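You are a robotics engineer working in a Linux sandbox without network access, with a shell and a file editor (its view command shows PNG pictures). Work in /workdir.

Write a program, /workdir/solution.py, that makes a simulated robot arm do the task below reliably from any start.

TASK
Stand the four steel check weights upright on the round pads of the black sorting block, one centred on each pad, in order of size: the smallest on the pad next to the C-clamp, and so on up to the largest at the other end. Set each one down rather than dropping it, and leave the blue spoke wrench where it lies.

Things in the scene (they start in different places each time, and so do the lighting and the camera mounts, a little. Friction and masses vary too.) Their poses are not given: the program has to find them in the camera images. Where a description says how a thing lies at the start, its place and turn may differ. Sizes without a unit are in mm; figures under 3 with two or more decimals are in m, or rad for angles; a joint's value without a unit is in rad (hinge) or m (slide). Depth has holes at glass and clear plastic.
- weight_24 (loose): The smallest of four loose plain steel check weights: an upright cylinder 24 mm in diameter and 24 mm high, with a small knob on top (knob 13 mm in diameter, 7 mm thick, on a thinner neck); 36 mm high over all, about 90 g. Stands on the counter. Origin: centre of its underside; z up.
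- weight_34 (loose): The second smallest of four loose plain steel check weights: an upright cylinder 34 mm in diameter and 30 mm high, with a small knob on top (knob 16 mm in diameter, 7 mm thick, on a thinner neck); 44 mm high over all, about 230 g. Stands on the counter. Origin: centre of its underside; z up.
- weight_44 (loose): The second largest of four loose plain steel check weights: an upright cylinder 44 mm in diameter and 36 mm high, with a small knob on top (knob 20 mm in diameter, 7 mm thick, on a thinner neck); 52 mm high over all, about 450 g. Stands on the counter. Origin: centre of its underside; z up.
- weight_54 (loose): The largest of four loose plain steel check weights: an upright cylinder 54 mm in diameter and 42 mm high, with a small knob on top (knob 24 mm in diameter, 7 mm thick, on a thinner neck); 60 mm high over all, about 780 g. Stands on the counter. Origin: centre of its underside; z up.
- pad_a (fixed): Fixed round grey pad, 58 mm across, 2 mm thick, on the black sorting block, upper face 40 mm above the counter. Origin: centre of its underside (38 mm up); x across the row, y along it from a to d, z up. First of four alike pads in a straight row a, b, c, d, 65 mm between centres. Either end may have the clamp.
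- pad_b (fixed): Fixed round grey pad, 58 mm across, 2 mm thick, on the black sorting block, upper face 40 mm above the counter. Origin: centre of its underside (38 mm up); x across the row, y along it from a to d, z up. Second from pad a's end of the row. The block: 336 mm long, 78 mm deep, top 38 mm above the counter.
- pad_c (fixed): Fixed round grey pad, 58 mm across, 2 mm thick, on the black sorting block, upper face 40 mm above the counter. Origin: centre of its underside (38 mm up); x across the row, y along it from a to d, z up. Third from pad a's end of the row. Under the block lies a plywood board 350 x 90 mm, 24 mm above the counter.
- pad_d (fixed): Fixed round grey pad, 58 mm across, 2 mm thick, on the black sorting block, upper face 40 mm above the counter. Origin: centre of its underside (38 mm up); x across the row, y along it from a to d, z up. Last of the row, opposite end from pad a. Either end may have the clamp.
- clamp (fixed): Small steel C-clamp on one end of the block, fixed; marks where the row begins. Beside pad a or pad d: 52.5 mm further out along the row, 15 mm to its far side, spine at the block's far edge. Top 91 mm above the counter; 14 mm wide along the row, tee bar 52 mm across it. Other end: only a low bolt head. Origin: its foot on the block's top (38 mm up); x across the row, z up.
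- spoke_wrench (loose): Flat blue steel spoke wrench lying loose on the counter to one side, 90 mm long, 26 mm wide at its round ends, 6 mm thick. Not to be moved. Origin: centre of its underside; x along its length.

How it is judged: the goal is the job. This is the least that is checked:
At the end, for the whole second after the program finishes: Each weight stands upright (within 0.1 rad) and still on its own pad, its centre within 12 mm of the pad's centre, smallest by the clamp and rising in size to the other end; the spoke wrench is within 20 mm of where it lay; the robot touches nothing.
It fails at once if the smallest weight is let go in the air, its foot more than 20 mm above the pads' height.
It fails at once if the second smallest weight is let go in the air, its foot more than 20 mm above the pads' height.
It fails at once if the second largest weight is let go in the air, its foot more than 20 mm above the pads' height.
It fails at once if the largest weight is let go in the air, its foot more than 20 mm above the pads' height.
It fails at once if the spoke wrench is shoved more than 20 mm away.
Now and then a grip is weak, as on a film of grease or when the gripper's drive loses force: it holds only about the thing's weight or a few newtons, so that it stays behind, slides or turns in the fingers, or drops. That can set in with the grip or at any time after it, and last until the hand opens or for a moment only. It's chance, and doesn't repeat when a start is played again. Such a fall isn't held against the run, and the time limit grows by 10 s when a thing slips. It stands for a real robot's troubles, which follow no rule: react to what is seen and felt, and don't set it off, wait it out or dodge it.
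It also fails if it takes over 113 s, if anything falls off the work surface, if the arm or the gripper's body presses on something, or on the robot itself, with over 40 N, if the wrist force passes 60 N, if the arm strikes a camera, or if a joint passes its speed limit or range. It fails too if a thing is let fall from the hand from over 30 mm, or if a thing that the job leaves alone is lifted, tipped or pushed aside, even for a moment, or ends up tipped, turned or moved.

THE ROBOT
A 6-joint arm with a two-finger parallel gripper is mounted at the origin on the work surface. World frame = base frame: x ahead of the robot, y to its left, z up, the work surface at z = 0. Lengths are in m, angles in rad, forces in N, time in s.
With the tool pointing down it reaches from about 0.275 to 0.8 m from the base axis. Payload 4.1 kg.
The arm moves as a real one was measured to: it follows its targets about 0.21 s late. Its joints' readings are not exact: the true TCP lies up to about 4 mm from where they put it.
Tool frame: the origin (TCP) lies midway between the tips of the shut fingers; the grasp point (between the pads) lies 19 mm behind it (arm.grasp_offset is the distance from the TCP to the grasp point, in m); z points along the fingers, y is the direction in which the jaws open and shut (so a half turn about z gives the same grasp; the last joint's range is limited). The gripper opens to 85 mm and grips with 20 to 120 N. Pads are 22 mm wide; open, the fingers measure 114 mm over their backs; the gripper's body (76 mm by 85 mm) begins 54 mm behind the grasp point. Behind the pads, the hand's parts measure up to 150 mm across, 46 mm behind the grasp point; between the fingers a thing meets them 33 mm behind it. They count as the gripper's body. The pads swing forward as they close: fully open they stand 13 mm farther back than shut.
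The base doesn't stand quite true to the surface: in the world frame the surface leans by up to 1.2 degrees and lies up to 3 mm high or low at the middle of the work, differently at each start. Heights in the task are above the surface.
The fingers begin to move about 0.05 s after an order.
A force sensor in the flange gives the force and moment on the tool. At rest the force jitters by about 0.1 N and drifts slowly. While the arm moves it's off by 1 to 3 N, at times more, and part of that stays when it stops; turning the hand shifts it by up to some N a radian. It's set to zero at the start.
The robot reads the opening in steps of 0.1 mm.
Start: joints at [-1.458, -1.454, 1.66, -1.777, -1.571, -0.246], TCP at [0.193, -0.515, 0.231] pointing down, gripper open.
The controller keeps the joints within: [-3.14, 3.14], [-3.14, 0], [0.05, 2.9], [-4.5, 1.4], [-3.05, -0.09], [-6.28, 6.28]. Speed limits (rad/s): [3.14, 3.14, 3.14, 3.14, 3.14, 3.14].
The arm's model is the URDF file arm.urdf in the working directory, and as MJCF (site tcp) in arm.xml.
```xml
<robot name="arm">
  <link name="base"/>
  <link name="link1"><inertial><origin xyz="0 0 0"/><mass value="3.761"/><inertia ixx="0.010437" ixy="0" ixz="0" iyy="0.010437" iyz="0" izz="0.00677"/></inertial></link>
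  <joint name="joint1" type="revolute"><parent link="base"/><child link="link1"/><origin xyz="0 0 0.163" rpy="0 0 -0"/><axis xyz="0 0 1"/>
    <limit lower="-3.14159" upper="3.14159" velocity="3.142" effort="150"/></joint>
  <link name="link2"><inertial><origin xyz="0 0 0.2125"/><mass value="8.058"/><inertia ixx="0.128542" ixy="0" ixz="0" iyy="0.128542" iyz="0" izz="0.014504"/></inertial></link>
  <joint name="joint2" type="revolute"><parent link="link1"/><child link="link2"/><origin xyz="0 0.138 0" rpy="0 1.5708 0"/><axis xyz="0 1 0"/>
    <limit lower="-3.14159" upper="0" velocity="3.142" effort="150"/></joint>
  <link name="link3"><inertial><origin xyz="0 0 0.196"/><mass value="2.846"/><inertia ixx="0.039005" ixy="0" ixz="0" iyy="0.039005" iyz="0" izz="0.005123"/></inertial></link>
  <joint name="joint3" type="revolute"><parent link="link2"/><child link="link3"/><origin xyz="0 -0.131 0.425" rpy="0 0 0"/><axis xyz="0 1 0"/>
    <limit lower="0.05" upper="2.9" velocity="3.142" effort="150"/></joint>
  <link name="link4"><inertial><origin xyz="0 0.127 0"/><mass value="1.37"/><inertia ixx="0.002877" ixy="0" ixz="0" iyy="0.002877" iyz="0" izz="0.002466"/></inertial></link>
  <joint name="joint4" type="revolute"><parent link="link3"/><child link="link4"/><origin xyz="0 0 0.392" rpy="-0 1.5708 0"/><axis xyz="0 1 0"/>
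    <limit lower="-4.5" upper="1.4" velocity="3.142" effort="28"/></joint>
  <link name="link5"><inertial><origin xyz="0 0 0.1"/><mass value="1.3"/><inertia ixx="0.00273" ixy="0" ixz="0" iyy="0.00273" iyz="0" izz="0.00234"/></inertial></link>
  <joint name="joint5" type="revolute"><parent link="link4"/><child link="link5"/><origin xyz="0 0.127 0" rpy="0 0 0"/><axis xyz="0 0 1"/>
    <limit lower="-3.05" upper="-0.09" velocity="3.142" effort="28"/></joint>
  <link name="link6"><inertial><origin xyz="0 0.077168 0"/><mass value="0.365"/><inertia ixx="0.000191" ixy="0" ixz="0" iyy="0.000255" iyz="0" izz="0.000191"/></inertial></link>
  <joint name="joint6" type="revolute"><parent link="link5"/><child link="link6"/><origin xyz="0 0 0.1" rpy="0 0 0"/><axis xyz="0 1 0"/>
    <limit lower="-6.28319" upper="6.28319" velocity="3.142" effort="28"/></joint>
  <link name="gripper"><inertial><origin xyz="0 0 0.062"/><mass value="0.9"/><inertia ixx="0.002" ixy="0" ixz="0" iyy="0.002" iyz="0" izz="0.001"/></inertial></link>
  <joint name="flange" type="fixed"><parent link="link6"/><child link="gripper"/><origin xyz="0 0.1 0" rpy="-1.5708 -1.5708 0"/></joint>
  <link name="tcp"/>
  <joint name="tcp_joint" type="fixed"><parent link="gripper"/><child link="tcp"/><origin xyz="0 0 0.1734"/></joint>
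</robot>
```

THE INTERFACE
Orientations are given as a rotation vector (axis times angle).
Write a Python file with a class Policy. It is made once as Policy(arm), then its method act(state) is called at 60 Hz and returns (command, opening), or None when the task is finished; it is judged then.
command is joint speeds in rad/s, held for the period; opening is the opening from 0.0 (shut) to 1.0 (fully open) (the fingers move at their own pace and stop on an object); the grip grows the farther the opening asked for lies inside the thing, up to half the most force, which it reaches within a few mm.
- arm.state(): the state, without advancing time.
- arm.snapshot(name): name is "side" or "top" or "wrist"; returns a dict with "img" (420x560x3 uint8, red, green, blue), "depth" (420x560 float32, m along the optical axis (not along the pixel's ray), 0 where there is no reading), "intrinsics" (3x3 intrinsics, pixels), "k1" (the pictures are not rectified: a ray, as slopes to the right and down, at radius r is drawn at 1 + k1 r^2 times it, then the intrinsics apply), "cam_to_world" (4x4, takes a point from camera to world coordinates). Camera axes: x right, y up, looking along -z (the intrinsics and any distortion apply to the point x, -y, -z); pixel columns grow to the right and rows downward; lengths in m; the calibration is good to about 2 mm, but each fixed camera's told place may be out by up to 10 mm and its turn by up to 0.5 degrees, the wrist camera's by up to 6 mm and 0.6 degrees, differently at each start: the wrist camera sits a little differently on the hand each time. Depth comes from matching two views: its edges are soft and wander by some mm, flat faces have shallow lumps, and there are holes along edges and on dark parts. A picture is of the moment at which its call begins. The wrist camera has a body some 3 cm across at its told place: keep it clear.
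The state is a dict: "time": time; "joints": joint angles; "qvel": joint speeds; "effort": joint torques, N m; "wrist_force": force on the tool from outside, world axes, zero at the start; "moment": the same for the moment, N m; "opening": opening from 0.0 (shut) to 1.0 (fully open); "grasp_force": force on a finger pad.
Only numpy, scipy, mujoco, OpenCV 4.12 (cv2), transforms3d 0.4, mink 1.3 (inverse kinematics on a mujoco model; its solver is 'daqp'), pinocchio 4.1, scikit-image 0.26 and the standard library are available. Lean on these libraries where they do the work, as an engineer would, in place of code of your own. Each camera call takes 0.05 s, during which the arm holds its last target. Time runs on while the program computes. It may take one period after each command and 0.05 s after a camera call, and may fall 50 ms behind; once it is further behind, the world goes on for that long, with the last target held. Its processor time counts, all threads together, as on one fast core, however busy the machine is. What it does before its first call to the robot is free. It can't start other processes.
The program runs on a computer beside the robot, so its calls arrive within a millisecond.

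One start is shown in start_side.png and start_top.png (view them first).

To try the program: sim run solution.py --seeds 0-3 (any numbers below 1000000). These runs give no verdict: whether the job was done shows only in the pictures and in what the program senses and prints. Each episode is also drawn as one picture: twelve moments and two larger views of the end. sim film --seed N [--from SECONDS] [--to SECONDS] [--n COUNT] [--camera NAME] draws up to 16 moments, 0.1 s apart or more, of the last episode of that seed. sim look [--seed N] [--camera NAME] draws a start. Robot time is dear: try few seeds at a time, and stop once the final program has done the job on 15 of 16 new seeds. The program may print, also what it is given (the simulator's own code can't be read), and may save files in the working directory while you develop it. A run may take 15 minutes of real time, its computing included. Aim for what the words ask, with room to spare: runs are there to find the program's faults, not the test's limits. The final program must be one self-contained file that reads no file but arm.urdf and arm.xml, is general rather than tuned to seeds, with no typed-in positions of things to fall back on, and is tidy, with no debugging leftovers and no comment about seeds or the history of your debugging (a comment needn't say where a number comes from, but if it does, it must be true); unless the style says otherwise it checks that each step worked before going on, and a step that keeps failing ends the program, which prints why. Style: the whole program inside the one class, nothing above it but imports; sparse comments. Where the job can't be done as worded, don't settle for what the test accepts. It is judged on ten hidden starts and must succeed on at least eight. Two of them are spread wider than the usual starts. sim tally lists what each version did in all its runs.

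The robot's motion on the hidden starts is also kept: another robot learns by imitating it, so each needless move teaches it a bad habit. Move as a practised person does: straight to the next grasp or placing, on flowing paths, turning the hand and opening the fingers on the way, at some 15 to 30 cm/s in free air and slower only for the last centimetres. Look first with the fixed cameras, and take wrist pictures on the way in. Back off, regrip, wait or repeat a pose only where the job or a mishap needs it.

View /workdir/start_side.png

View /workdir/start_top.png

```bash
cd /workdir; ls -la; cat arm.xml; sim --help; nproc; which python python3
```

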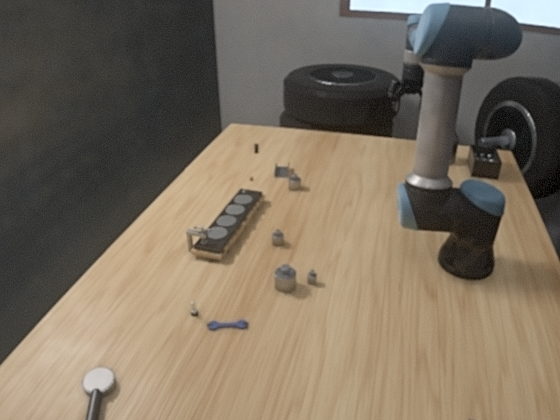

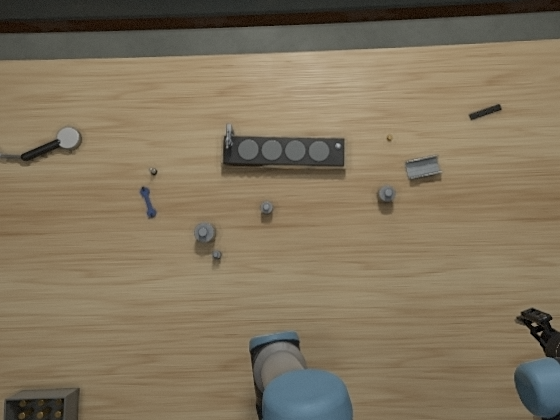

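```text
total 596
drwxr-xr-x  3 agent agent   4096 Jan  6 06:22 .
drwxr-xr-x 23 root  root    4096 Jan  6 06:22 ..
-rw-r--r--  1 agent agent   2853 Jan  1  1970 arm.urdf
-rw-r--r--  1 agent agent   1908 Jan  1  1970 arm.xml
drwxr-xr-x  2 agent agent   4096 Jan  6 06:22 pics
-rw-r--r--  1 agent agent 317109 Jan  1  1970 start_side.png
-rw-r--r--  1 agent agent 269026 Jan  1  1970 start_top.png
<mujoco model="arm">
  <compiler angle="radian" eulerseq="XYZ"/>
  <worldbody>
    <body name="link1" pos="0 0 0.163" euler="0 0 -0">
      <joint name="joint1" axis="0 0 1" range="-3.14159 3.14159" armature="2.92"/>
      <inertial pos="0 0 0" mass="3.761" fullinertia="0.010437 0.010437 0.00677 0 0 0"/>
      <body name="link2" pos="0 0.138 0" euler="0 1.5708 0">
        <joint name="joint2" axis="0 1 0" range="-3.14159 0" armature="2.92"/>
        <inertial pos="0 0 0.2125" mass="8.058" fullinertia="0.128542 0.128542 0.014504 0 0 0"/>
        <body name="link3" pos="0 -0.131 0.425" euler="0 0 0">
          <joint name="joint3" axis="0 1 0" range="0.05 2.9" armature="2.59"/>
          <inertial pos="0 0 0.196" mass="2.846" fullinertia="0.039005 0.039005 0.005123 0 0 0"/>
          <body name="link4" pos="0 0 0.392" euler="-0 1.5708 0">
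            <joint name="joint4" axis="0 1 0" range="-4.5 1.4" armature="0.302"/>
            <inertial pos="0 0.127 0" mass="1.37" fullinertia="0.002877 0.002877 0.002466 0 0 0"/>
            <body name="link5" pos="0 0.127 0" euler="0 0 0">
              <joint name="joint5" axis="0 0 1" range="-3.05 -0.09" armature="0.297"/>
              <inertial pos="0 0 0.1" mass="1.3" fullinertia="0.00273 0.00273 0.00234 0 0 0"/>
              <body name="link6" pos="0 0 0.1" euler="0 0 0">
                <joint name="joint6" axis="0 1 0" range="-6.28319 6.28319" armature="0.292"/>
                <inertial pos="0 0.077168 0" mass="0.365" fullinertia="0.000191 0.000255 0.000191 0 0 0"/>
                <body name="gripper" pos="0 0.1 0" euler="-1.5708 -1.5708 0">
                  <inertial pos="0 0 0.062" mass="0.9" diaginertia="0.002 0.002 0.001"/>
                  <site name="tcp" pos="0 0 0.1734"/>
                </body>
              </body>
            </body>
          </body>
        </body>
      </body>
    </body>
  </worldbody>
</mujoco>usage: sim [-h] {run,look,film,tally} ...

positional arguments:
  {run,look,film,tally}

options:
  -h, --help            show this help message and exit
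4
/bin/python
/bin/python3
```

```bash
cd /workdir; for c in run look film tally; do sim $c --help; done; ls pics; python -c "import matplotlib; print(matplotlib.__version__)"; python --version; for s in 1 2 3 4 5 6; do sim look --seed $s --camera top; done
```

```text
usage: sim run [-h] [--seeds SEEDS] [--film] program

positional arguments:
  program

options:
  -h, --help     show this help message and exit
  --seeds SEEDS
  --film
usage: sim look [-h] [--seed SEED] [--camera CAMERA]

options:
  -h, --help       show this help message and exit
  --seed SEED
  --camera CAMERA
usage: sim film [-h] [--seed SEED] [--from START] [--to STOP] [--n N]
                [--camera CAMERA]

options:
  -h, --help       show this help message and exit
  --seed SEED
  --from START
  --to STOP
  --n N
  --camera CAMERA
usage: sim tally [-h] [program]

positional arguments:
  program

options:
  -h, --help  show this help message and exit
Python 3.13.15
picture: /workdir/pics/look_1.png
picture: /workdir/pics/look_2.png
picture: /workdir/pics/look_3.png
picture: /workdir/pics/look_4.png
picture: /workdir/pics/look_5.png
picture: /workdir/pics/look_6.png
Traceback (most recent call last):
  File "<string>", line 1, in <module>
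    import matplotlib; print(matplotlib.__version__)
    ^^^^^^^^^^^^^^^^^
ModuleNotFoundError: No module named 'matplotlib'
```

```bash
cd /workdir; for s in 7 8 9 10 11 12; do sim look --seed $s --camera top; done; python -c "
import cv2,numpy as np
im=[cv2.imread(f'pics/look_{i}.png') for i in range(1,13)]
print(im[0].shape)
cv2.imwrite('pics/m.png',np.vstack([np.hstack(im[i*3:i*3+3]) for i in range(4)]))"; sim look --seed 1 --camera wrist
```

View /workdir/pics/m.png

View /workdir/pics/look_1.png

```text
picture: /workdir/pics/look_7.png
picture: /workdir/pics/look_8.png
picture: /workdir/pics/look_9.png
picture: /workdir/pics/look_10.png
picture: /workdir/pics/look_11.png
picture: /workdir/pics/look_12.png
(420, 560, 3)
picture: /workdir/pics/look_13.png
```

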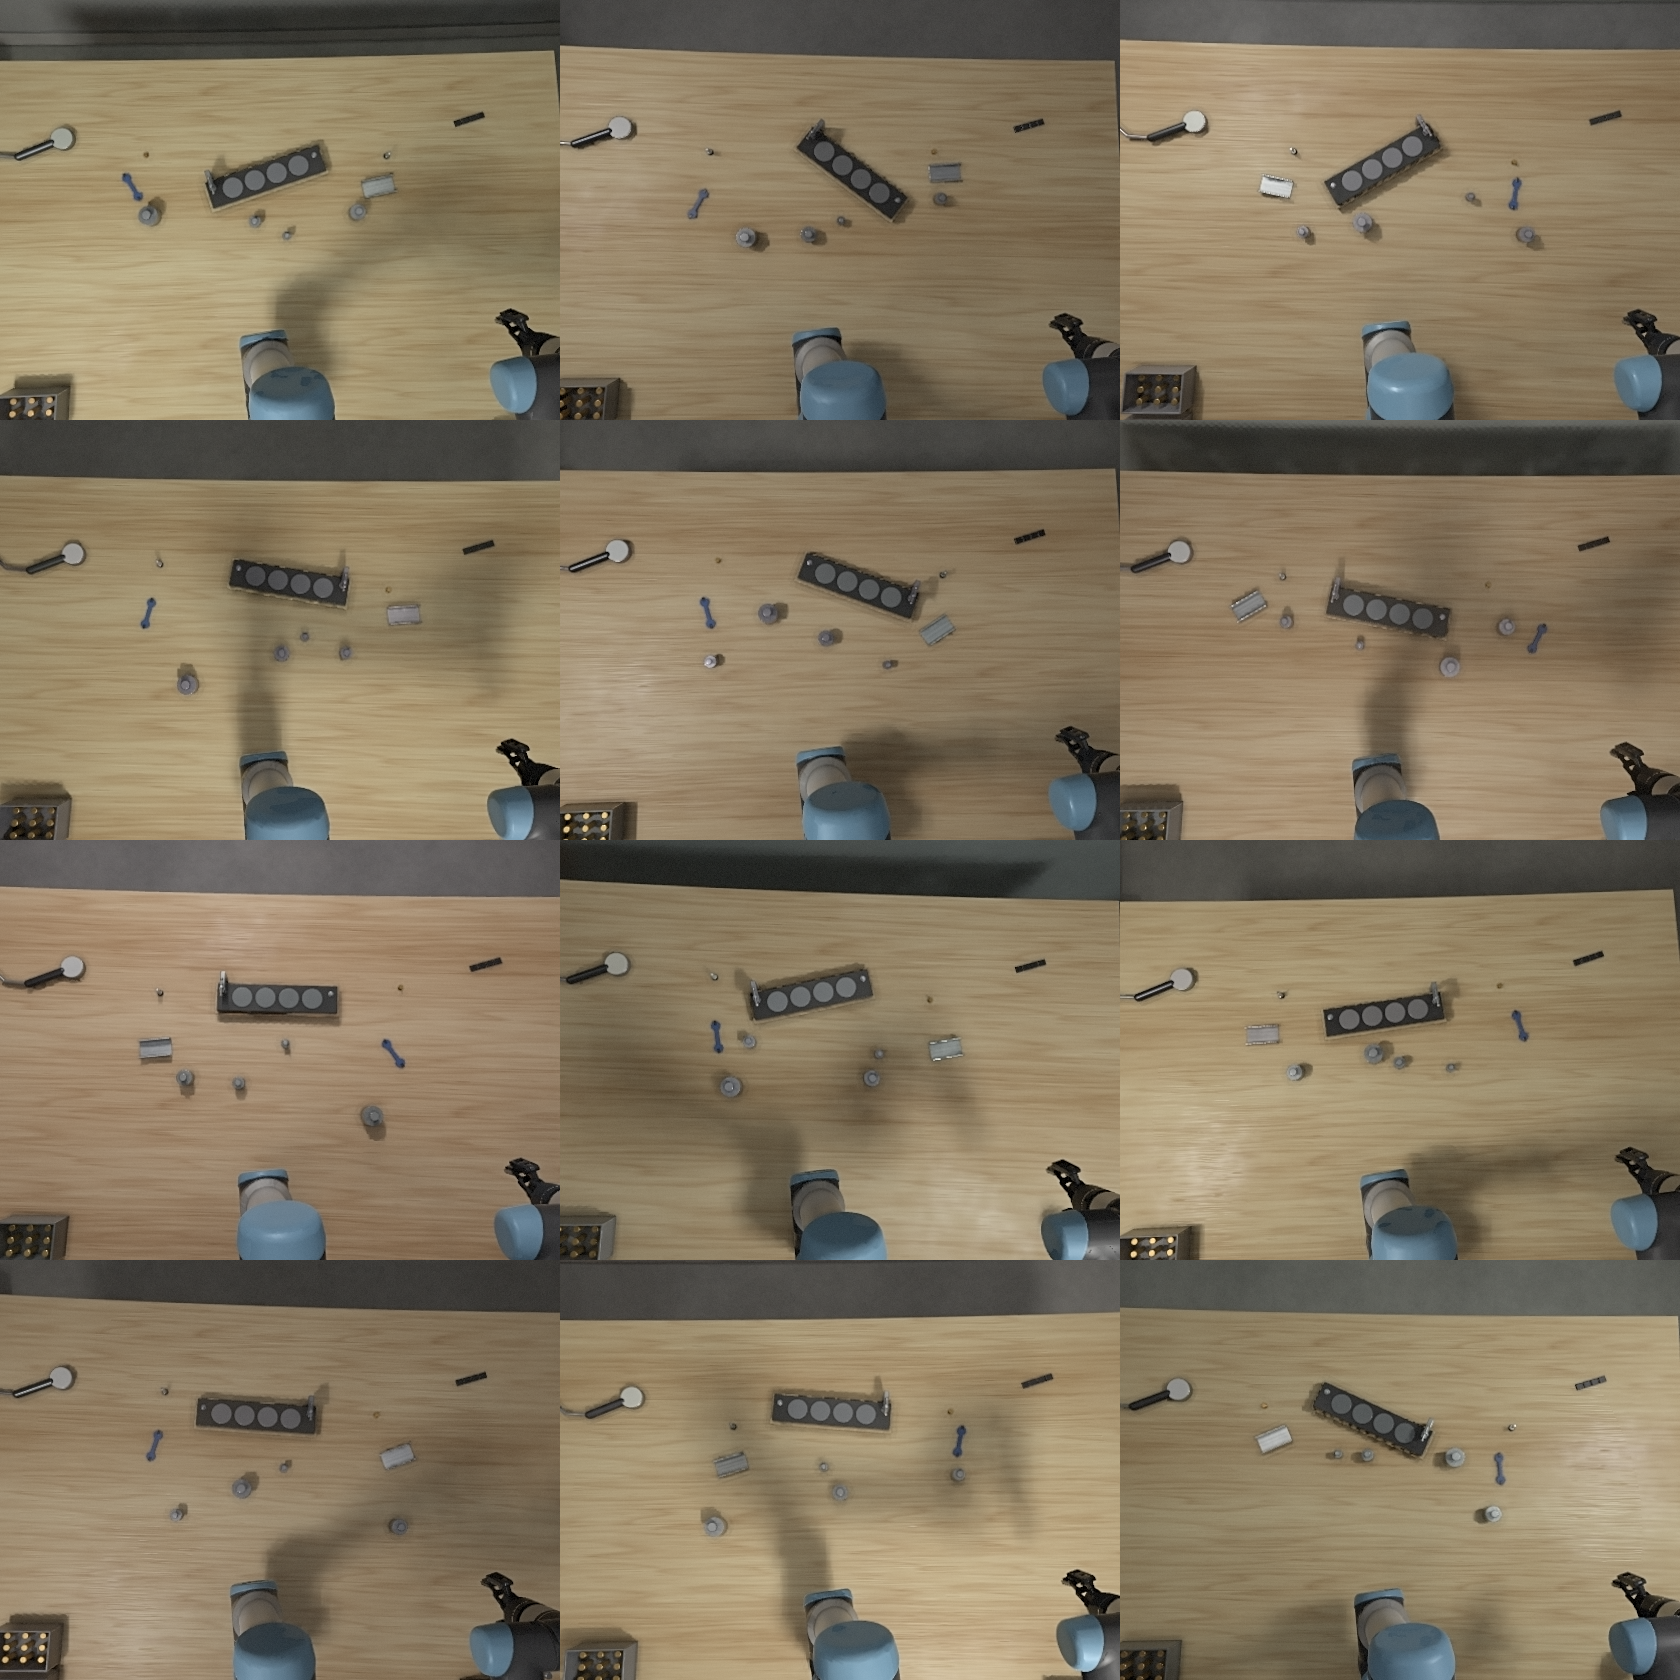

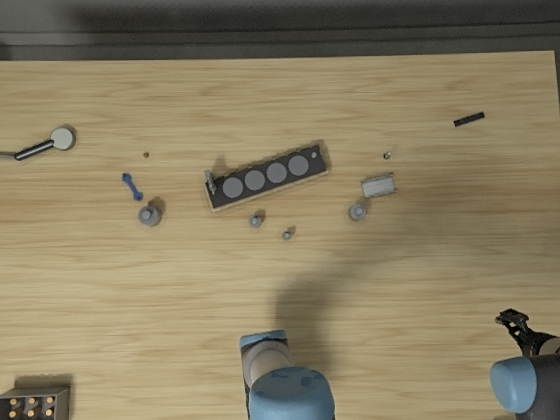

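```bash
cd /workdir; mkdir -p data; cat > grab.py <<'E'
import pickle, os, numpy as np
class Policy:
    def __init__(s, arm):
        s.arm=arm
    def act(s, st):
        d={n:s.arm.snapshot(n) for n in ("top","side","wrist")}
        d['st']=st
        k=len([f for f in os.listdir('data') if f.startswith('s')])
        pickle.dump(d,open('data/s%d_%d.pkl'%(k,os.getpid()),'wb'))
        print(k, st, [a for a in dir(s.arm) if a[0]!='_'], s.arm.grasp_offset)
        return None
E
time sim run grab.py --seeds 1-1; ls data
```

View /workdir/pics/look_13.png

```text
seed 1: ran (1.45 s)
  peaks (forces smoothed over 0.04 s; joint_speed as a share of its limit): {'wrist_N': 0.02, 'joint_speed': 0.0}
  printed:
    0 {'time': 0.0, 'joints': array([-1.458096, -1.4535  ,  1.659996, -1.777308, -1.5708  , -0.246096]), 'qvel': array([-5.10241542e-04,  1.38312247e-04, -1.45180654e-03,  2.09758545e-05,
            1.40901328e-03,  1.43483861e-03]), 'effort': array([ 4.72671888e-01, -2.79309154e+01, -2.27022559e+01, -2.53113078e+00,
            3.90704414e-02,  8.08420212e-03]), 'wrist_force': array([0., 0., 0.]), 'moment': array([0.0048309 , 0.00322042, 0.00182034]), 'grasp_force': 0.0, 'opening': 0.9998360655737705} ['Unreachable', 'grasp_offset', 'snapshot', 'state'] 0.0187
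1 run
s0_1506.pkl

real	0m3.601s
user	0m0.023s
sys	0m0.012s
```

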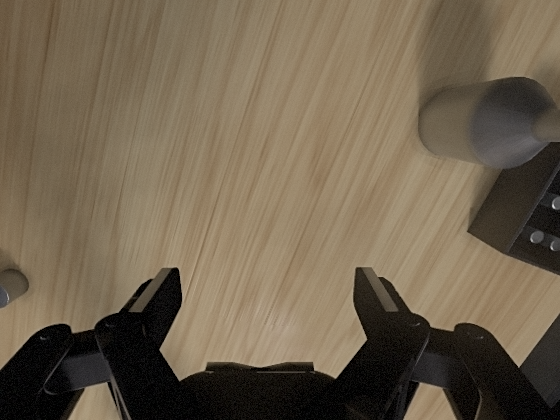

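```bash
cd /workdir; sed -i 's/^        print.*//' grab.py; for s in 2 3 4 5 6 7 8 9 10 11 12; do sim run grab.py --seeds $s-$s >/dev/null; done; ls data; cat > v.py <<'E'
import pickle,glob,numpy as np,cv2,mujoco
np.set_printoptions(precision=4,suppress=True)
m=mujoco.MjModel.from_xml_path('arm.xml');D=mujoco.MjData(m)
for k in range(3):
    d=pickle.load(open(glob.glob(f'data/s{k}_*')[0],'rb'))
    D.qpos[:]=d['st']['joints'];mujoco.mj_kinematics(m,D)
    T=np.eye(4);T[:3,:3]=D.site_xmat[0].reshape(3,3);T[:3,3]=D.site_xpos[0]
    for n in ('top','side','wrist'):
        print(n,d[n]['intrinsics'].ravel(),d[n]['k1']);print(d[n]['cam_to_world'])
    print(T);print(np.linalg.inv(T)@d['wrist']['cam_to_world'])
def cloud(s):
    K=s['intrinsics'];v,u=np.mgrid[:420,:560]
    x=(u-K[0,2])/K[0,0];y=(v-K[1,2])/K[1,1];a,b=x,y
    for i in range(8):
        f=1+s['k1']*(a*a+b*b);a=x/f;b=y/f
    z=s['depth'];P=np.stack([a*z,-b*z,-z],-1);T=s['cam_to_world']
    return P@T[:3,:3].T+T[:3,3]
rows=[]
for n,sl in (('top',np.s_[100:290,110:430]),('side',np.s_[150:340,120:440])):
    P=cloud(d[n]);h=np.clip((P[...,2]+.02)/.1*255,0,255).astype('uint8')
    c=cv2.applyColorMap(h,cv2.COLORMAP_TURBO);c[d[n]['depth']==0]=0
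    rows.append(np.hstack([d[n]['img'][...,::-1][sl],c[sl]]))
cv2.imwrite('pics/m.png',cv2.resize(np.vstack(rows),None,fx=3,fy=3,interpolation=cv2.INTER_NEAREST))
E
python v.py
```

View /workdir/pics/m.png

```text
s0_1506.pkl
s10_2805.pkl
s11_2933.pkl
s1_1653.pkl
s2_1781.pkl
s3_1909.pkl
s4_2037.pkl
s5_2165.pkl
s6_2293.pkl
s7_2421.pkl
s8_2549.pkl
s9_2677.pkl
top [423.6657   0.     275.7696   0.     423.6657 207.1016   0.       0.
   1.    ] 0.046197433971778265
[[-0.02    0.9939 -0.108   0.3827]
 [-0.9998 -0.0203 -0.0022 -0.0061]
 [-0.0044  0.108   0.9941  1.2096]
 [ 0.      0.      0.      1.    ]]
side [449.1598   0.     283.8958   0.     449.1598 214.6883   0.       0.
   1.    ] -0.1350986895424928
[[-0.973   0.1201 -0.1969  0.2606]
 [-0.2306 -0.5092  0.8292  1.0449]
 [-0.0006  0.8522  0.5232  0.7178]
 [ 0.      0.      0.      1.    ]]
wrist [296.9646   0.     278.0638   0.     296.9646 208.9301   0.       0.
   1.    ] -0.034837269714875774
[[-0.9364  0.3354  0.1031  0.2166]
 [-0.3509 -0.8944 -0.2774 -0.5854]
 [-0.0009 -0.2959  0.9552  0.3745]
 [ 0.      0.      0.      1.    ]]
[[ 0.3512 -0.9363 -0.      0.1931]
 [-0.9363 -0.3512 -0.     -0.515 ]
 [ 0.      0.     -1.      0.2313]
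 [ 0.      0.      0.      1.    ]]
[[-0.0002  0.9552  0.2959  0.0742]
 [ 1.     -0.      0.0009  0.0027]
 [ 0.0009  0.2959 -0.9552 -0.1432]
 [ 0.      0.      0.      1.    ]]
top [423.6657   0.     275.7696   0.     423.6657 207.1016   0.       0.
   1.    ] 0.046197433971778265
[[ 0.0138  0.9921 -0.1251  0.3734]
 [-0.9998  0.0152  0.0099 -0.0093]
 [ 0.0117  0.1249  0.9921  1.2164]
 [ 0.      0.      0.      1.    ]]
side [449.1598   0.     283.8958   0.     449.1598 214.6883   0.       0.
   1.    ] -0.1350986895424928
[[-0.9656  0.1345 -0.2226  0.2435]
 [-0.26   -0.5199  0.8137  1.0401]
 [-0.0063  0.8436  0.537   0.7506]
 [ 0.      0.      0.      1.    ]]
wrist [296.9646   0.     278.0638   0.     296.9646 208.9301   0.       0.
   1.    ] -0.034837269714875774
[[-0.9364  0.3354  0.1031  0.2166]
 [-0.3509 -0.8944 -0.2774 -0.5854]
 [-0.0009 -0.2959  0.9552  0.3745]
 [ 0.      0.      0.      1.    ]]
[[ 0.3512 -0.9363 -0.      0.1931]
 [-0.9363 -0.3512  0.     -0.515 ]
 [-0.      0.     -1.      0.2313]
 [ 0.      0.      0.      1.    ]]
[[-0.0002  0.9552  0.2959  0.0742]
 [ 1.     -0.      0.0009  0.0028]
 [ 0.0009  0.2959 -0.9552 -0.1432]
 [ 0.      0.      0.      1.    ]]
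top [423.6657   0.     275.7696   0.     423.6657 207.1016   0.       0.
   1.    ] 0.046197433971778265
[[ 0.0237  0.9937 -0.1094  0.3661]
 [-0.9997  0.0223 -0.0136 -0.016 ]
 [-0.0111  0.1097  0.9939  1.2125]
 [ 0.      0.      0.      1.    ]]
side [449.1598   0.     283.8958   0.     449.1598 214.6883   0.       0.
   1.    ] -0.1350986895424928
[[-0.9686  0.1118 -0.2219  0.2146]
 [-0.2482 -0.477   0.8431  1.0538]
 [-0.0116  0.8718  0.4898  0.7008]
 [ 0.      0.      0.      1.    ]]
wrist [296.9646   0.     278.0638   0.     296.9646 208.9301   0.       0.
   1.    ] -0.034837269714875774
[[-0.9364  0.3354  0.1031  0.2166]
 [-0.3509 -0.8944 -0.2774 -0.5854]
 [-0.0009 -0.2959  0.9552  0.3745]
 [ 0.      0.      0.      1.    ]]
[[ 0.3512 -0.9363  0.      0.1931]
 [-0.9363 -0.3512  0.     -0.515 ]
 [-0.     -0.     -1.      0.2313]
 [ 0.      0.      0.      1.    ]]
[[-0.0002  0.9552  0.2959  0.0742]
 [ 1.     -0.      0.0009  0.0027]
 [ 0.0009  0.2959 -0.9552 -0.1432]
 [ 0.      0.      0.      1.    ]]
```

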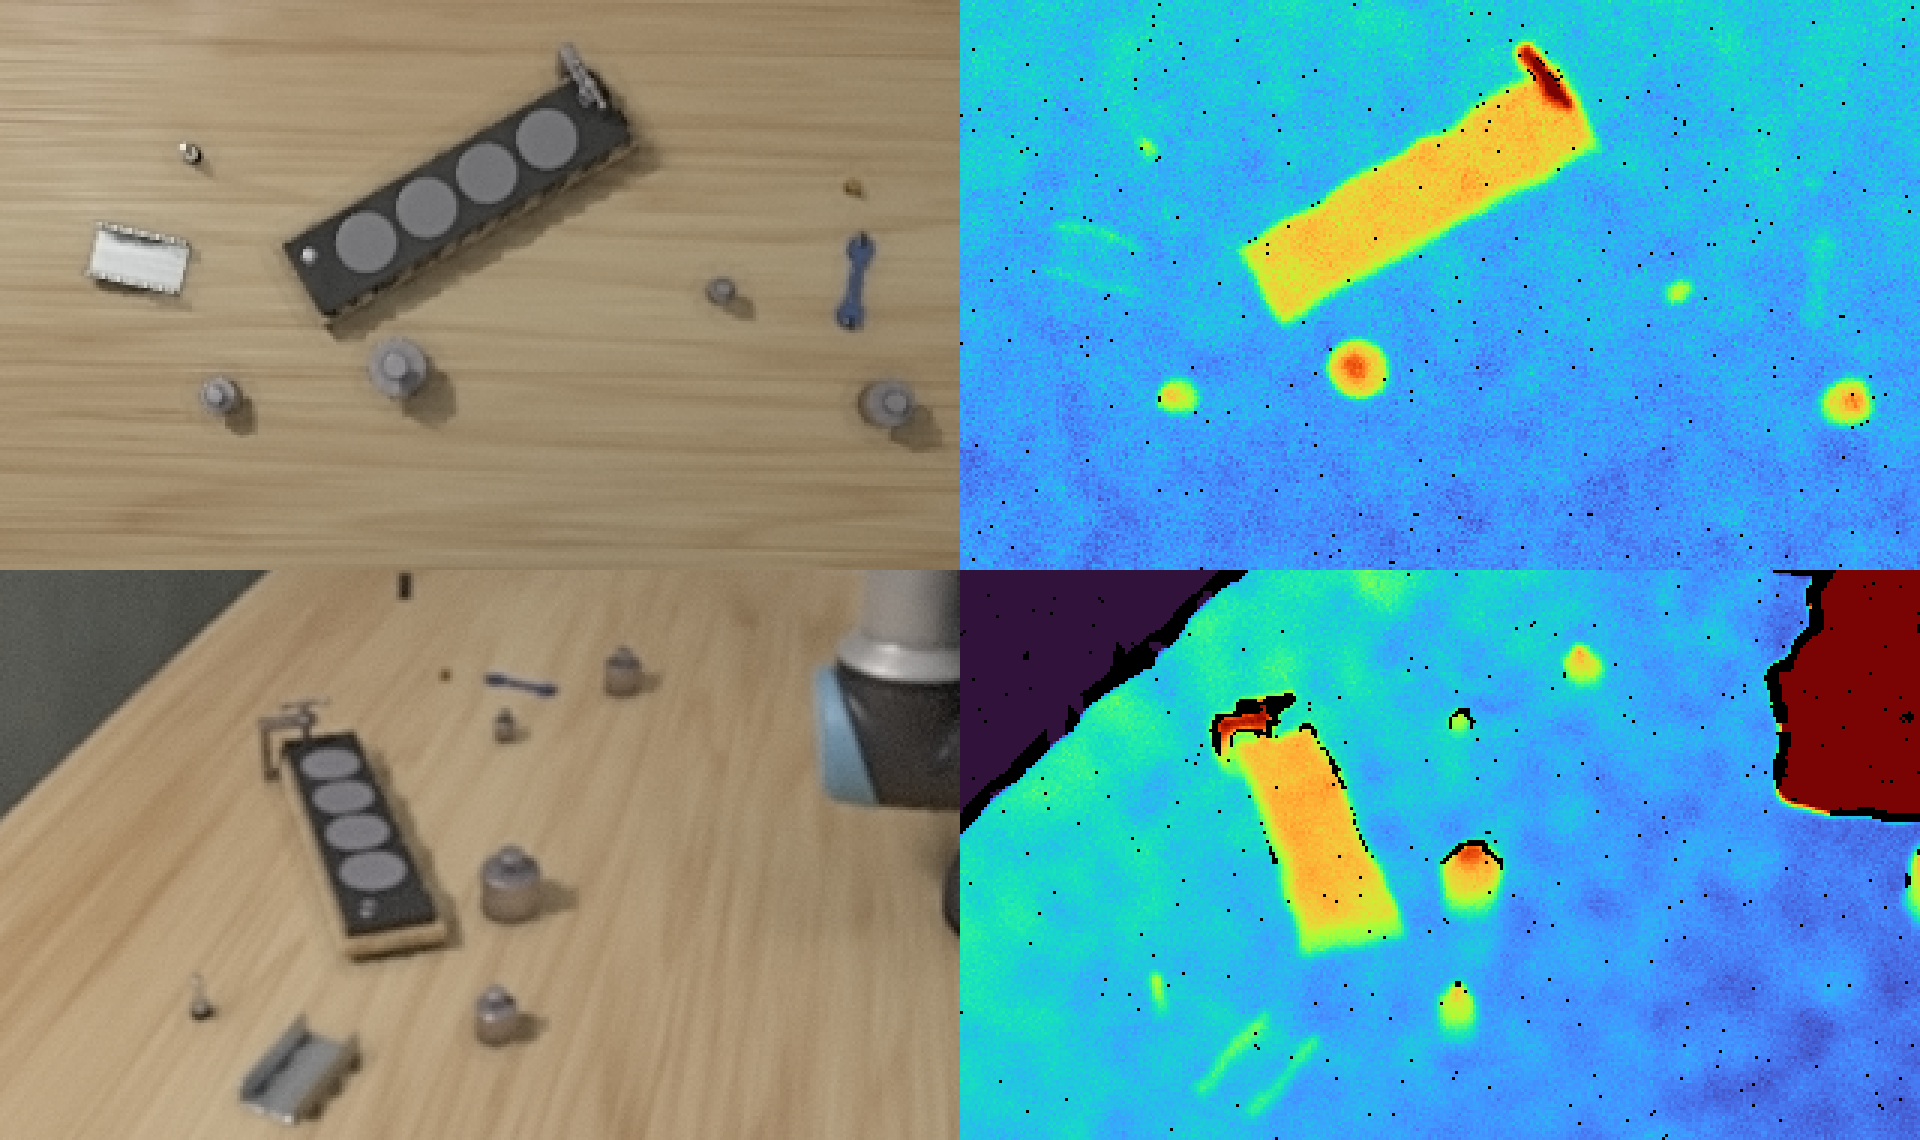

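```bash
cd /workdir; cat > u.py <<'E'
import pickle,glob,numpy as np,cv2,mujoco
np.set_printoptions(precision=4,suppress=True,linewidth=170)
def load(k): return pickle.load(open(glob.glob(f'data/s{k}_*')[0],'rb'))
def turbo(a,lo,hi,bad=None):
    c=cv2.applyColorMap(np.clip((np.nan_to_num(a)-lo)/(hi-lo)*255,0,255).astype('uint8'),cv2.COLORMAP_TURBO)
    if bad is not None: c[bad]=0
    return c
def cloud(s):
    K=s['intrinsics'];v,u=np.mgrid[:420,:560]
    x=(u-K[0,2])/K[0,0];y=(v-K[1,2])/K[1,1];a,b=x,y
    for i in range(8):
        f=1+s['k1']*(a*a+b*b);a=x/f;b=y/f
    z=s['depth'];P=np.stack([a*z,-b*z,-z],-1);T=s['cam_to_world']
    return P@T[:3,:3].T+T[:3,3]
E
cat > v.py <<'E'
from u import *
rows=[]
for k in range(6):
    s=load(k)['wrist'];sl=np.s_[240:400,100:450]
    rows.append(np.hstack([np.clip(s['img'][...,::-1][sl]*1.8,0,255).astype('uint8'),turbo(s['depth'],.05,.2,s['depth']==0)[sl]]))
cv2.imwrite('pics/m.png',cv2.resize(np.vstack(rows),None,fx=2,fy=2,interpolation=cv2.INTER_NEAREST))
E
python v.py; sim look --seed 3 --camera side
```

View /workdir/pics/m.png

```text
picture: /workdir/pics/look_14.png
```

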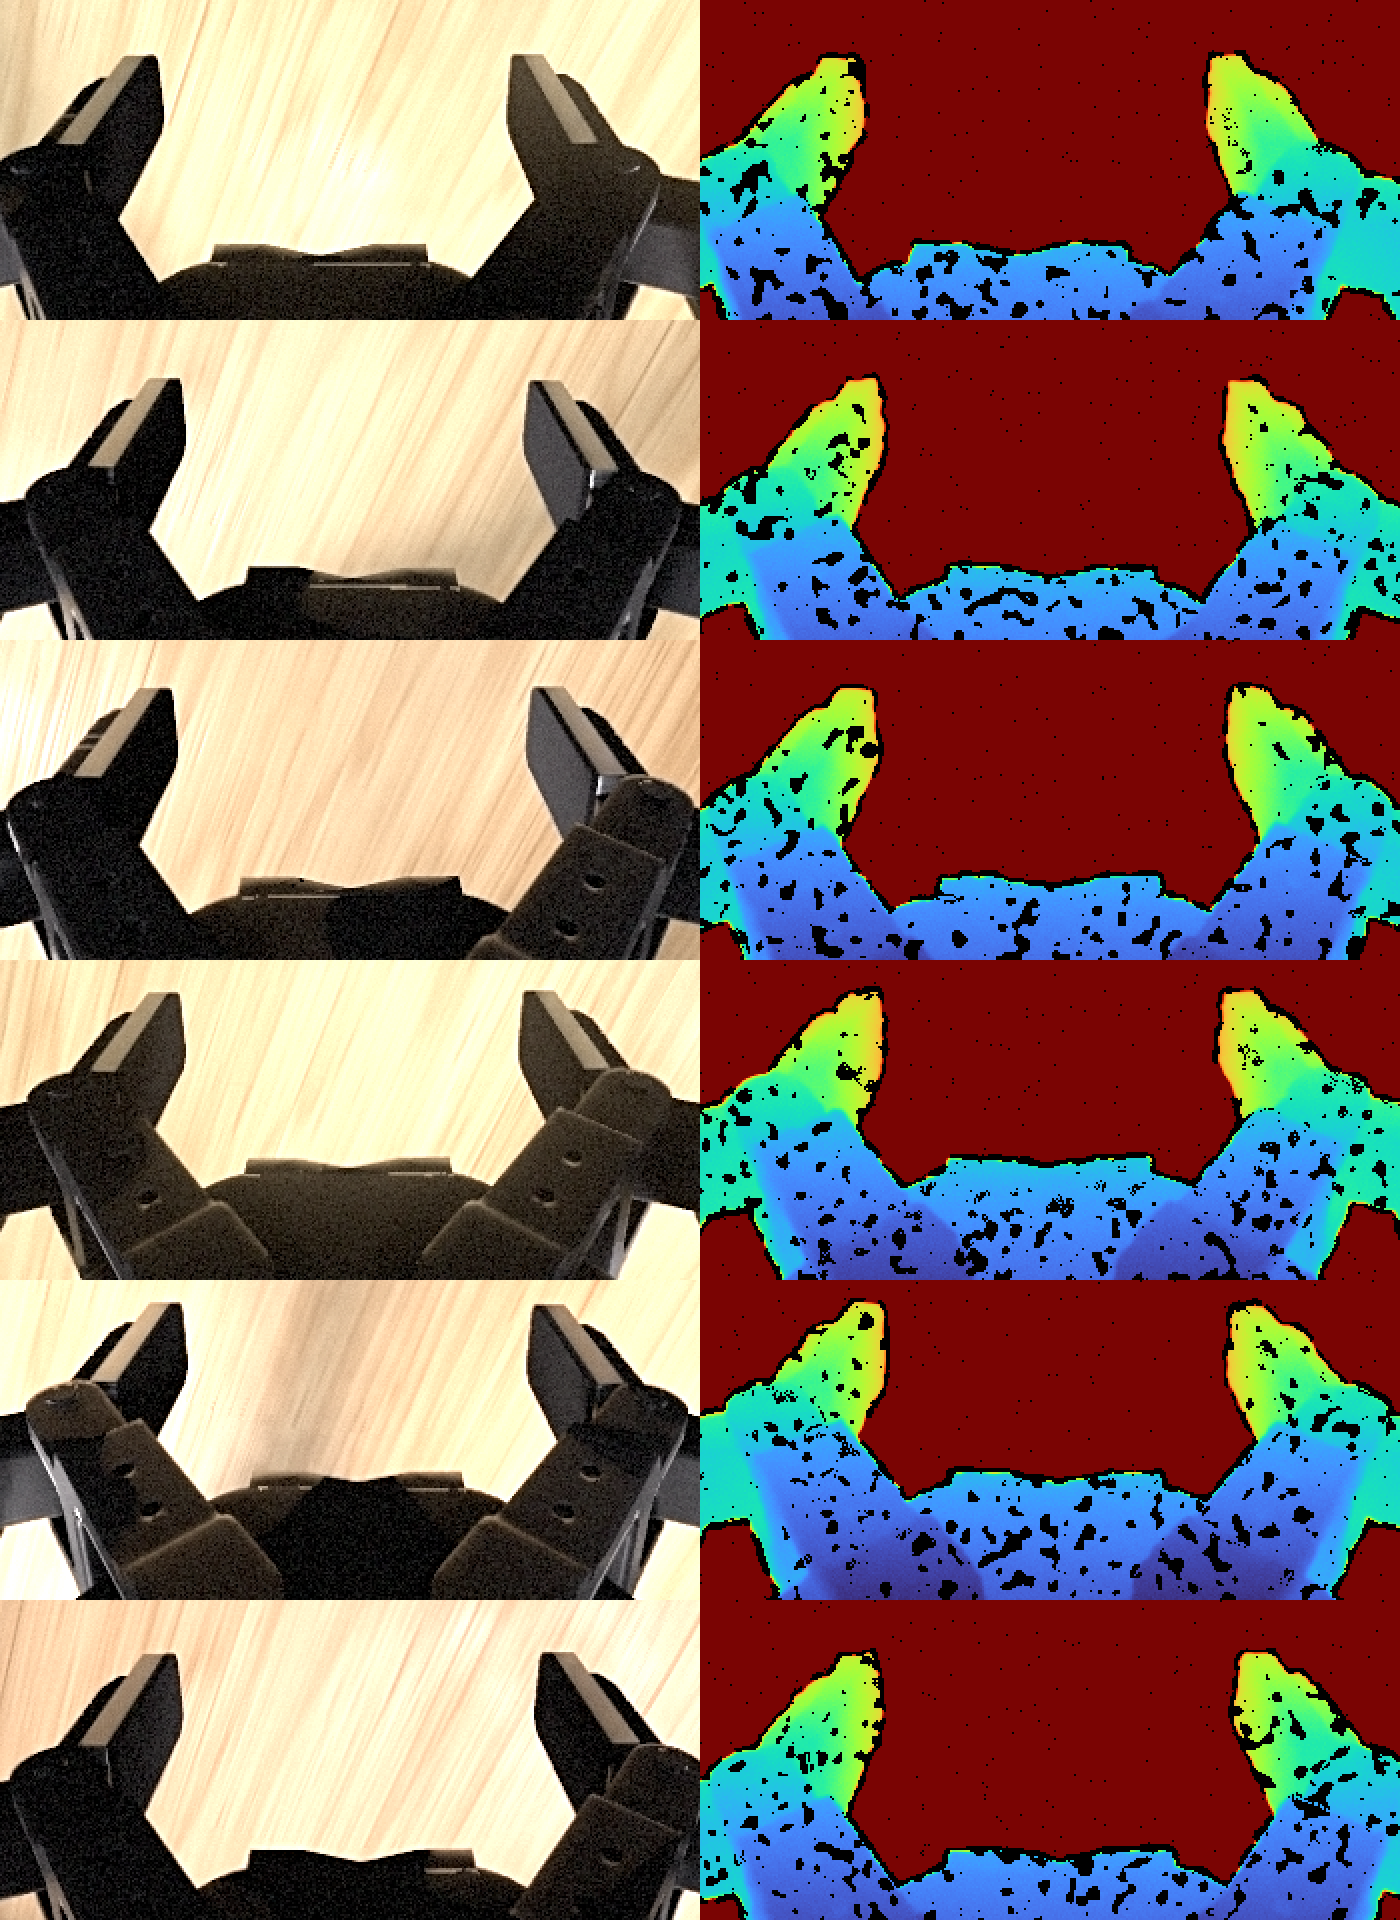

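```bash
cd /workdir; cat > v.py <<'E'
from u import *
from scipy import ndimage as nd
C=np.array([[-0.0002,0.9552,0.2959,0.0742],[1,0,0.0009,0.0027],[0.0009,0.2959,-0.9552,-0.1432],[0,0,0,1]])
def plane(P):
    A=np.c_[P[:,:2],np.ones(len(P))];c=np.array([0,0,np.median(P[:,2])])
    for t in (.02,.008,.004,.004):
        k=abs(A@c-P[:,2])<t;c=np.linalg.lstsq(A[k],P[k,2],rcond=None)[0]
    return c
for k in range(12):
    d=load(k)
    s=d['wrist'];dep=s['depth'];g=s['img'][...,0].astype(float)
    near=cv2.dilate(((dep>0)&(dep<.18)).astype('uint8'),np.ones((9,9)))>0
    bg=np.median(g[200:300,200:360]);m=near&(g<.65*bg)
    pts=[]
    for sg,sl in((-1,np.s_[100:278]),(1,np.s_[278:460])):
        mm=np.zeros_like(m);mm[200:,sl]=m[200:,sl]
        r=np.argmax(mm.sum(1)>=6)
        cs=[(np.where(mm[q])[0].max()+.5 if sg<0 else np.where(mm[q])[0].min()-.5) for q in range(r+2,r+8)]
        pts.append((np.mean(cs),r-.5))
    K=s['intrinsics'];p=(np.array(pts)-K[:2,2])/K[0,0];p/=1+s['k1']*(p**2).sum(1,keepdims=True)
    z=.085/np.linalg.norm(p[0]-p[1]);mid=p.mean(0)
    u,v=np.round(pts[0]).astype(int);dd=dep[v+3:v+8,u-10:u-4]
    print(k,np.ravel(pts),z,np.median(dd[dd>0]),(C@[mid[0]*z,-mid[1]*z,-z,1])[:3]*1e3)
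    for n in('top','side','wrist'):
        s=d[n];P=cloud(s);ok=(s['depth']>0)&(abs(P[...,2])<.04)
        if n!='wrist': ok&=(P[...,0]>.25)&(P[...,0]<.8)&(abs(P[...,1])<.5)
        c=plane(P[ok][::7]);print('   ',n,c*1e3,c@[.5,0,1]*1e3)
    s=d['top'];P=cloud(s);ok=(s['depth']>0)&(abs(P[...,2])<.04)&(P[...,0]>.25)&(P[...,0]<.8)&(abs(P[...,1])<.5)
    c=plane(P[ok][::7]);h=P[...,2]-P[...,:2]@c[:2]-c[2];h[s['depth']==0]=0;h=cv2.medianBlur(h.astype('f4'),3)
    L,n=nd.label((h>.012)&(P[...,0]>.22)&(P[...,0]<.85)&(abs(P[...,1])<.6))
    for i in range(1,n+1):
        q=L==i
        if q.sum()>5: print('      ',q.sum(),P[q].mean(0)[:2],'max %.1f vol %.0f'%(h[q].max()*1e3,h[q].sum()*1e3))
E
python v.py
```

View /workdir/pics/look_14.png

```text
0 [178.8333 267.5    354.5    266.5   ] 0.14303778273495407 0.13541219 [  5.0399  -2.9775 -14.8886]
    top [-19.1285   6.6161   3.9653] -5.598894787377261
    side [-21.1551  -3.6053   5.121 ] -5.4565928898866085
    wrist [-16.9879   5.6856  10.8713] 2.377361645510891
       160 [0.7216 0.5883] max 21.8 vol 2896
       3987 [0.5934 0.0274] max 76.2 vol 143326
       19 [ 0.6651 -0.3307] max 21.3 vol 318
       216 [ 0.4938 -0.2283] max 50.7 vol 6890
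       381 [0.4935 0.3462] max 59.0 vol 14263
       136 [0.4735 0.058 ] max 44.7 vol 3628
       53 [ 0.433  -0.0305] max 31.9 vol 1135
       380 [ 0.244  -0.4703] max 368.6 vol 121084
       93 [ 0.2313 -0.4692] max 442.7 vol 37651
       7 [ 0.3827 -0.0061] max 470.8 vol 3248
       6 [ 0.3827 -0.0061] max 424.6 vol 2465
1 [190.3333 268.5    363.5    269.5   ] 0.1451249786457471 0.13747743 [  3.0934   2.004  -13.3018]
    top [ 5.8983 15.151  -3.5863] -0.6371001156332285
    side [ 9.3751 17.1516 -8.803 ] -4.115435952807413
    wrist [-2.7109 15.4    -2.1457] -3.5011993919352498
       238 [0.7434 0.5806] max 23.3 vol 4456
       3908 [ 0.6143 -0.0597] max 76.5 vol 141325
       18 [0.6512 0.3065] max 19.5 vol 283
       174 [ 0.5537 -0.3209] max 39.2 vol 4495
       61 [ 0.4848 -0.0345] max 31.3 vol 1322
       379 [0.4324 0.2213] max 58.9 vol 14516
       191 [0.4424 0.0524] max 51.7 vol 6039
       1405 [ 0.2407 -0.4574] max 539.0 vol 580450
       12 [ 0.3734 -0.0093] max 77.7 vol 506
2 [186.1667 263.5    364.6667 263.5   ] 0.14079920068288532 0.13219574 [  7.7164   1.3048 -16.3989]
    top [19.1535  0.3458 -7.1606] 2.4162157768388624
    side [21.4874 -2.647  -6.6317] 4.112016147652028
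    wrist [21.3991 13.4524 -9.2571] 1.4423976231548226
       298 [0.727  0.5725] max 23.1 vol 5698
       4017 [0.6164 0.0355] max 82.1 vol 147009
       19 [0.6584 0.301 ] max 20.0 vol 310
       51 [ 0.5305 -0.2052] max 30.2 vol 1052
       345 [0.45   0.0919] max 59.3 vol 12879
       135 [0.4208 0.2553] max 42.9 vol 3576
       236 [ 0.4296 -0.3578] max 51.0 vol 7460
       738 [ 0.2478 -0.4704] max 449.1 vol 252898
       6 [ 0.3661 -0.016 ] max 489.2 vol 2369
       95 [ 0.2454 -0.3617] max 532.9 vol 48588
       11 [ 0.3661 -0.016 ] max 41.8 vol 251
3 [190.1667 256.5    360.5    254.5   ] 0.1476282065191798 0.13825956 [ 8.3205  1.1952 -9.0628]
    top [-14.414   -3.4992   1.387 ] -5.820013814963846
    side [-16.7469  -0.4089   0.0809] -8.292597378445414
    wrist [-12.5815   3.5404   4.1906] -2.1001791152160942
       245 [0.7254 0.5774] max 22.9 vol 4425
       3853 [ 0.6376 -0.0412] max 79.7 vol 139609
       9 [0.7073 0.3392] max 20.2 vol 159
       9 [ 0.581  -0.3824] max 13.0 vol 112
       44 [ 0.4869 -0.0819] max 30.3 vol 909
       198 [ 0.4406 -0.0157] max 52.1 vol 6340
       126 [ 0.4453 -0.1989] max 39.9 vol 3237
       359 [0.3562 0.2348] max 60.5 vol 13525
       358 [ 0.2458 -0.4694] max 342.7 vol 107580
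       50 [ 0.2243 -0.4934] max 432.1 vol 20445
       16 [ 0.3788 -0.0169] max 483.7 vol 6649
       7 [ 0.3788 -0.0169] max 54.7 vol 264
       10 [ 0.3788 -0.0169] max 43.0 vol 297
4 [191.1667 251.5    365.1667 252.5   ] 0.14452642786998274 0.13528965 [ 11.3377   2.6212 -11.3739]
    top [-0.2187 17.3643 -0.5503] -0.6596782632368448
    side [ 0.8943 19.5408 -3.2707] -2.8235801353161643
    wrist [-2.8161 20.0626 -2.5401] -3.948217542154641
       306 [0.732  0.5772] max 21.9 vol 5350
       3968 [ 0.6137 -0.0814] max 75.6 vol 142024
       27 [ 0.6428 -0.3173] max 19.2 vol 412
       334 [0.5426 0.1619] max 60.0 vol 12778
       193 [0.4735 0.0077] max 51.0 vol 5843
       123 [0.4165 0.3247] max 41.4 vol 3155
       63 [ 0.3987 -0.1602] max 32.1 vol 1383
       593 [ 0.2424 -0.4671] max 457.0 vol 206246
       6 [ 0.3752 -0.0175] max 473.3 vol 2796
       6 [ 0.3752 -0.0175] max 429.9 vol 2495
5 [188.5    266.5    368.8333 265.5   ] 0.13934224161859896 0.1300001 [  7.2742   2.8596 -18.0596]
    top [-12.4648  -3.3835  10.7747] 4.5423272490594915
    side [-8.1216  2.7407  8.9821] 4.921325946273508
    wrist [-14.0625  11.148   17.7218] 10.690588173098018
       295 [0.7263 0.5809] max 22.6 vol 5164
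       17 [0.6638 0.2957] max 19.0 vol 267
       4186 [ 0.559  -0.0002] max 78.8 vol 151405
       20 [0.5688 0.3508] max 14.8 vol 271
       137 [0.5257 0.2758] max 43.4 vol 3717
       221 [ 0.5241 -0.3295] max 51.1 vol 6714
       42 [0.468  0.0768] max 29.1 vol 878
       365 [ 0.4117 -0.1744] max 64.9 vol 14132
       922 [ 0.2401 -0.4796] max 514.6 vol 340115
       9 [ 0.4173 -0.0261] max 49.9 vol 356
       6 [ 0.4173 -0.0261] max 41.1 vol 176
       7 [ 0.4173 -0.0261] max 51.7 vol 179
6 [183.1667 263.5    360.1667 262.5   ] 0.14199449037379586 0.1345439 [  7.3831  -0.5197 -15.2525]
    top [15.6881 15.2152 -5.5717] 2.2723672719052463
    side [ 8.6373 15.7418 -3.9271] 0.3915656425662779
    wrist [ 3.6053 24.7768  1.5002] 3.302803661791525
       260 [0.7278 0.5826] max 21.7 vol 4433
       4002 [0.643  0.0045] max 78.0 vol 143471
       31 [0.6526 0.329 ] max 22.4 vol 516
       13 [0.5206 0.3759] max 13.3 vol 165
       53 [ 0.5252 -0.0242] max 31.5 vol 1136
       234 [0.4212 0.2428] max 51.3 vol 7473
       135 [0.4103 0.1011] max 40.3 vol 3598
       412 [ 0.3351 -0.2612] max 59.8 vol 15782
       727 [ 0.2437 -0.4766] max 432.2 vol 243150
       10 [ 0.3473 -0.0384] max 44.6 vol 309
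7 [182.5    264.5    359.1667 266.5   ] 0.14224109890931452 0.13527262 [  6.1161  -0.9261 -15.3873]
    top [-6.3589 -1.9728  6.268 ] 3.0885377553006212
    side [-10.7945  -6.3441   9.6752] 4.2779358385816195
    wrist [-14.3697   1.6939   5.8741] -1.310817263505402
       394 [0.7326 0.574 ] max 22.2 vol 7146
       4215 [0.6552 0.0436] max 77.7 vol 153676
       20 [0.7099 0.3183] max 20.4 vol 328
       124 [0.5237 0.2079] max 38.6 vol 3200
       43 [ 0.4977 -0.1536] max 26.6 vol 849
       218 [ 0.4305 -0.1292] max 51.7 vol 6802
       385 [0.4006 0.2492] max 59.5 vol 14631
       764 [ 0.2412 -0.4826] max 456.9 vol 263582
       6 [ 0.4051 -0.0002] max 27.2 vol 127
       14 [ 0.2225 -0.498 ] max 471.5 vol 6540
       49 [ 0.2206 -0.4567] max 516.1 vol 24864
       7 [ 0.4051 -0.0002] max 50.6 vol 201
8 [191.3333 263.5    368.6667 263.5   ] 0.14173189954632676 0.13238361 [  7.2766   3.5063 -15.5566]
    top [-12.7183  -7.7834   6.2132] -0.14596532051048583
    side [-17.8159  -1.83    -9.7785] -18.686431372881504
    wrist [-14.7743 -10.2557   4.5681] -2.819070643440503
       215 [0.7426 0.5825] max 22.4 vol 3779
       4012 [0.6162 0.0184] max 78.8 vol 144984
       15 [0.6943 0.3153] max 19.0 vol 236
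       351 [0.5084 0.0503] max 61.5 vol 13233
       124 [ 0.4875 -0.0208] max 43.7 vol 3354
       69 [ 0.465  -0.1662] max 33.3 vol 1475
       214 [0.465  0.2707] max 52.5 vol 6913
       1449 [ 0.2411 -0.4495] max 525.3 vol 569662
       9 [0.394  0.0014] max 40.7 vol 341
       290 [ 0.2234 -0.0355] max 595.2 vol 161273
9 [182.1667 266.5    353.1667 265.5   ] 0.14697541958798518 0.13937218 [  3.6166  -2.6308 -11.207 ]
    top [-16.6113  14.2267  14.6186] 6.312980702315301
    side [-18.1862  11.7527   6.1857] -2.907365012777259
    wrist [-10.6226  12.889    5.9046] 0.5933026854736105
       312 [0.727  0.5716] max 22.5 vol 5503
       10 [0.7036 0.3   ] max 18.4 vol 151
       4059 [0.6303 0.0359] max 80.6 vol 148597
       50 [ 0.4939 -0.0459] max 31.6 vol 1101
       335 [0.4302 0.0675] max 58.4 vol 12341
       156 [0.3556 0.2396] max 42.6 vol 4345
       247 [ 0.3376 -0.366 ] max 49.5 vol 7361
       952 [ 0.2408 -0.4722] max 523.1 vol 366609
       6 [ 0.4185 -0.0301] max 39.4 vol 169
       55 [ 0.2279 -0.4357] max 515.7 vol 27809
       7 [ 0.4185 -0.0301] max 40.9 vol 257
       6 [ 0.4185 -0.0301] max 33.6 vol 117
10 [193.     268.5    364.3333 269.5   ] 0.1466870329778468 0.1390785 [  2.3296   2.8698 -11.9023]
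    top [ 2.5932 -7.7808 -4.3941] -3.097521277735568
    side [ 7.894  -5.6889  2.3131] 6.260055985994582
    wrist [-2.6384 -4.4602 -6.2733] -7.592505330228946
       249 [0.7154 0.579 ] max 22.1 vol 4644
       3975 [0.6617 0.0099] max 76.8 vol 142685
       13 [0.6339 0.3015] max 19.5 vol 206
       48 [0.5101 0.0391] max 31.4 vol 1007
       134 [ 0.4859 -0.3454] max 42.6 vol 3525
       193 [ 0.4349 -0.0089] max 52.1 vol 6309
       315 [0.3461 0.3346] max 60.6 vol 11862
       422 [ 0.2432 -0.4795] max 355.3 vol 133910
       25 [ 0.2208 -0.5081] max 401.7 vol 9745
       6 [ 0.3601 -0.009 ] max 43.0 vol 160
       10 [ 0.3601 -0.009 ] max 50.0 vol 383
11 [183.6667 261.5    364.1667 261.5   ] 0.13923932249361162 0.12885964 [  9.353    0.6091 -17.5255]
    top [ 16.9167  -4.82   -11.439 ] -2.980643630025981
    side [ 13.0451 -12.2983  -2.0166] 4.505951109839964
    wrist [15.2188 -3.1601 -0.2276] 7.381761104346341
       237 [0.7328 0.5827] max 25.5 vol 4472
       3980 [0.6465 0.0515] max 77.5 vol 145642
       11 [ 0.64   -0.3486] max 19.0 vol 174
       6 [0.5664 0.3014] max 12.4 vol 73
       340 [ 0.5399 -0.1762] max 60.3 vol 12631
       109 [0.5477 0.0615] max 39.3 vol 2837
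       63 [0.5496 0.1436] max 30.0 vol 1264
       285 [ 0.3832 -0.2701] max 49.4 vol 9187
       719 [ 0.2383 -0.4811] max 454.7 vol 245224
       9 [ 0.2204 -0.4514] max 511.8 vol 4551
       6 [0.3665 0.0098] max 414.6 vol 2225
```

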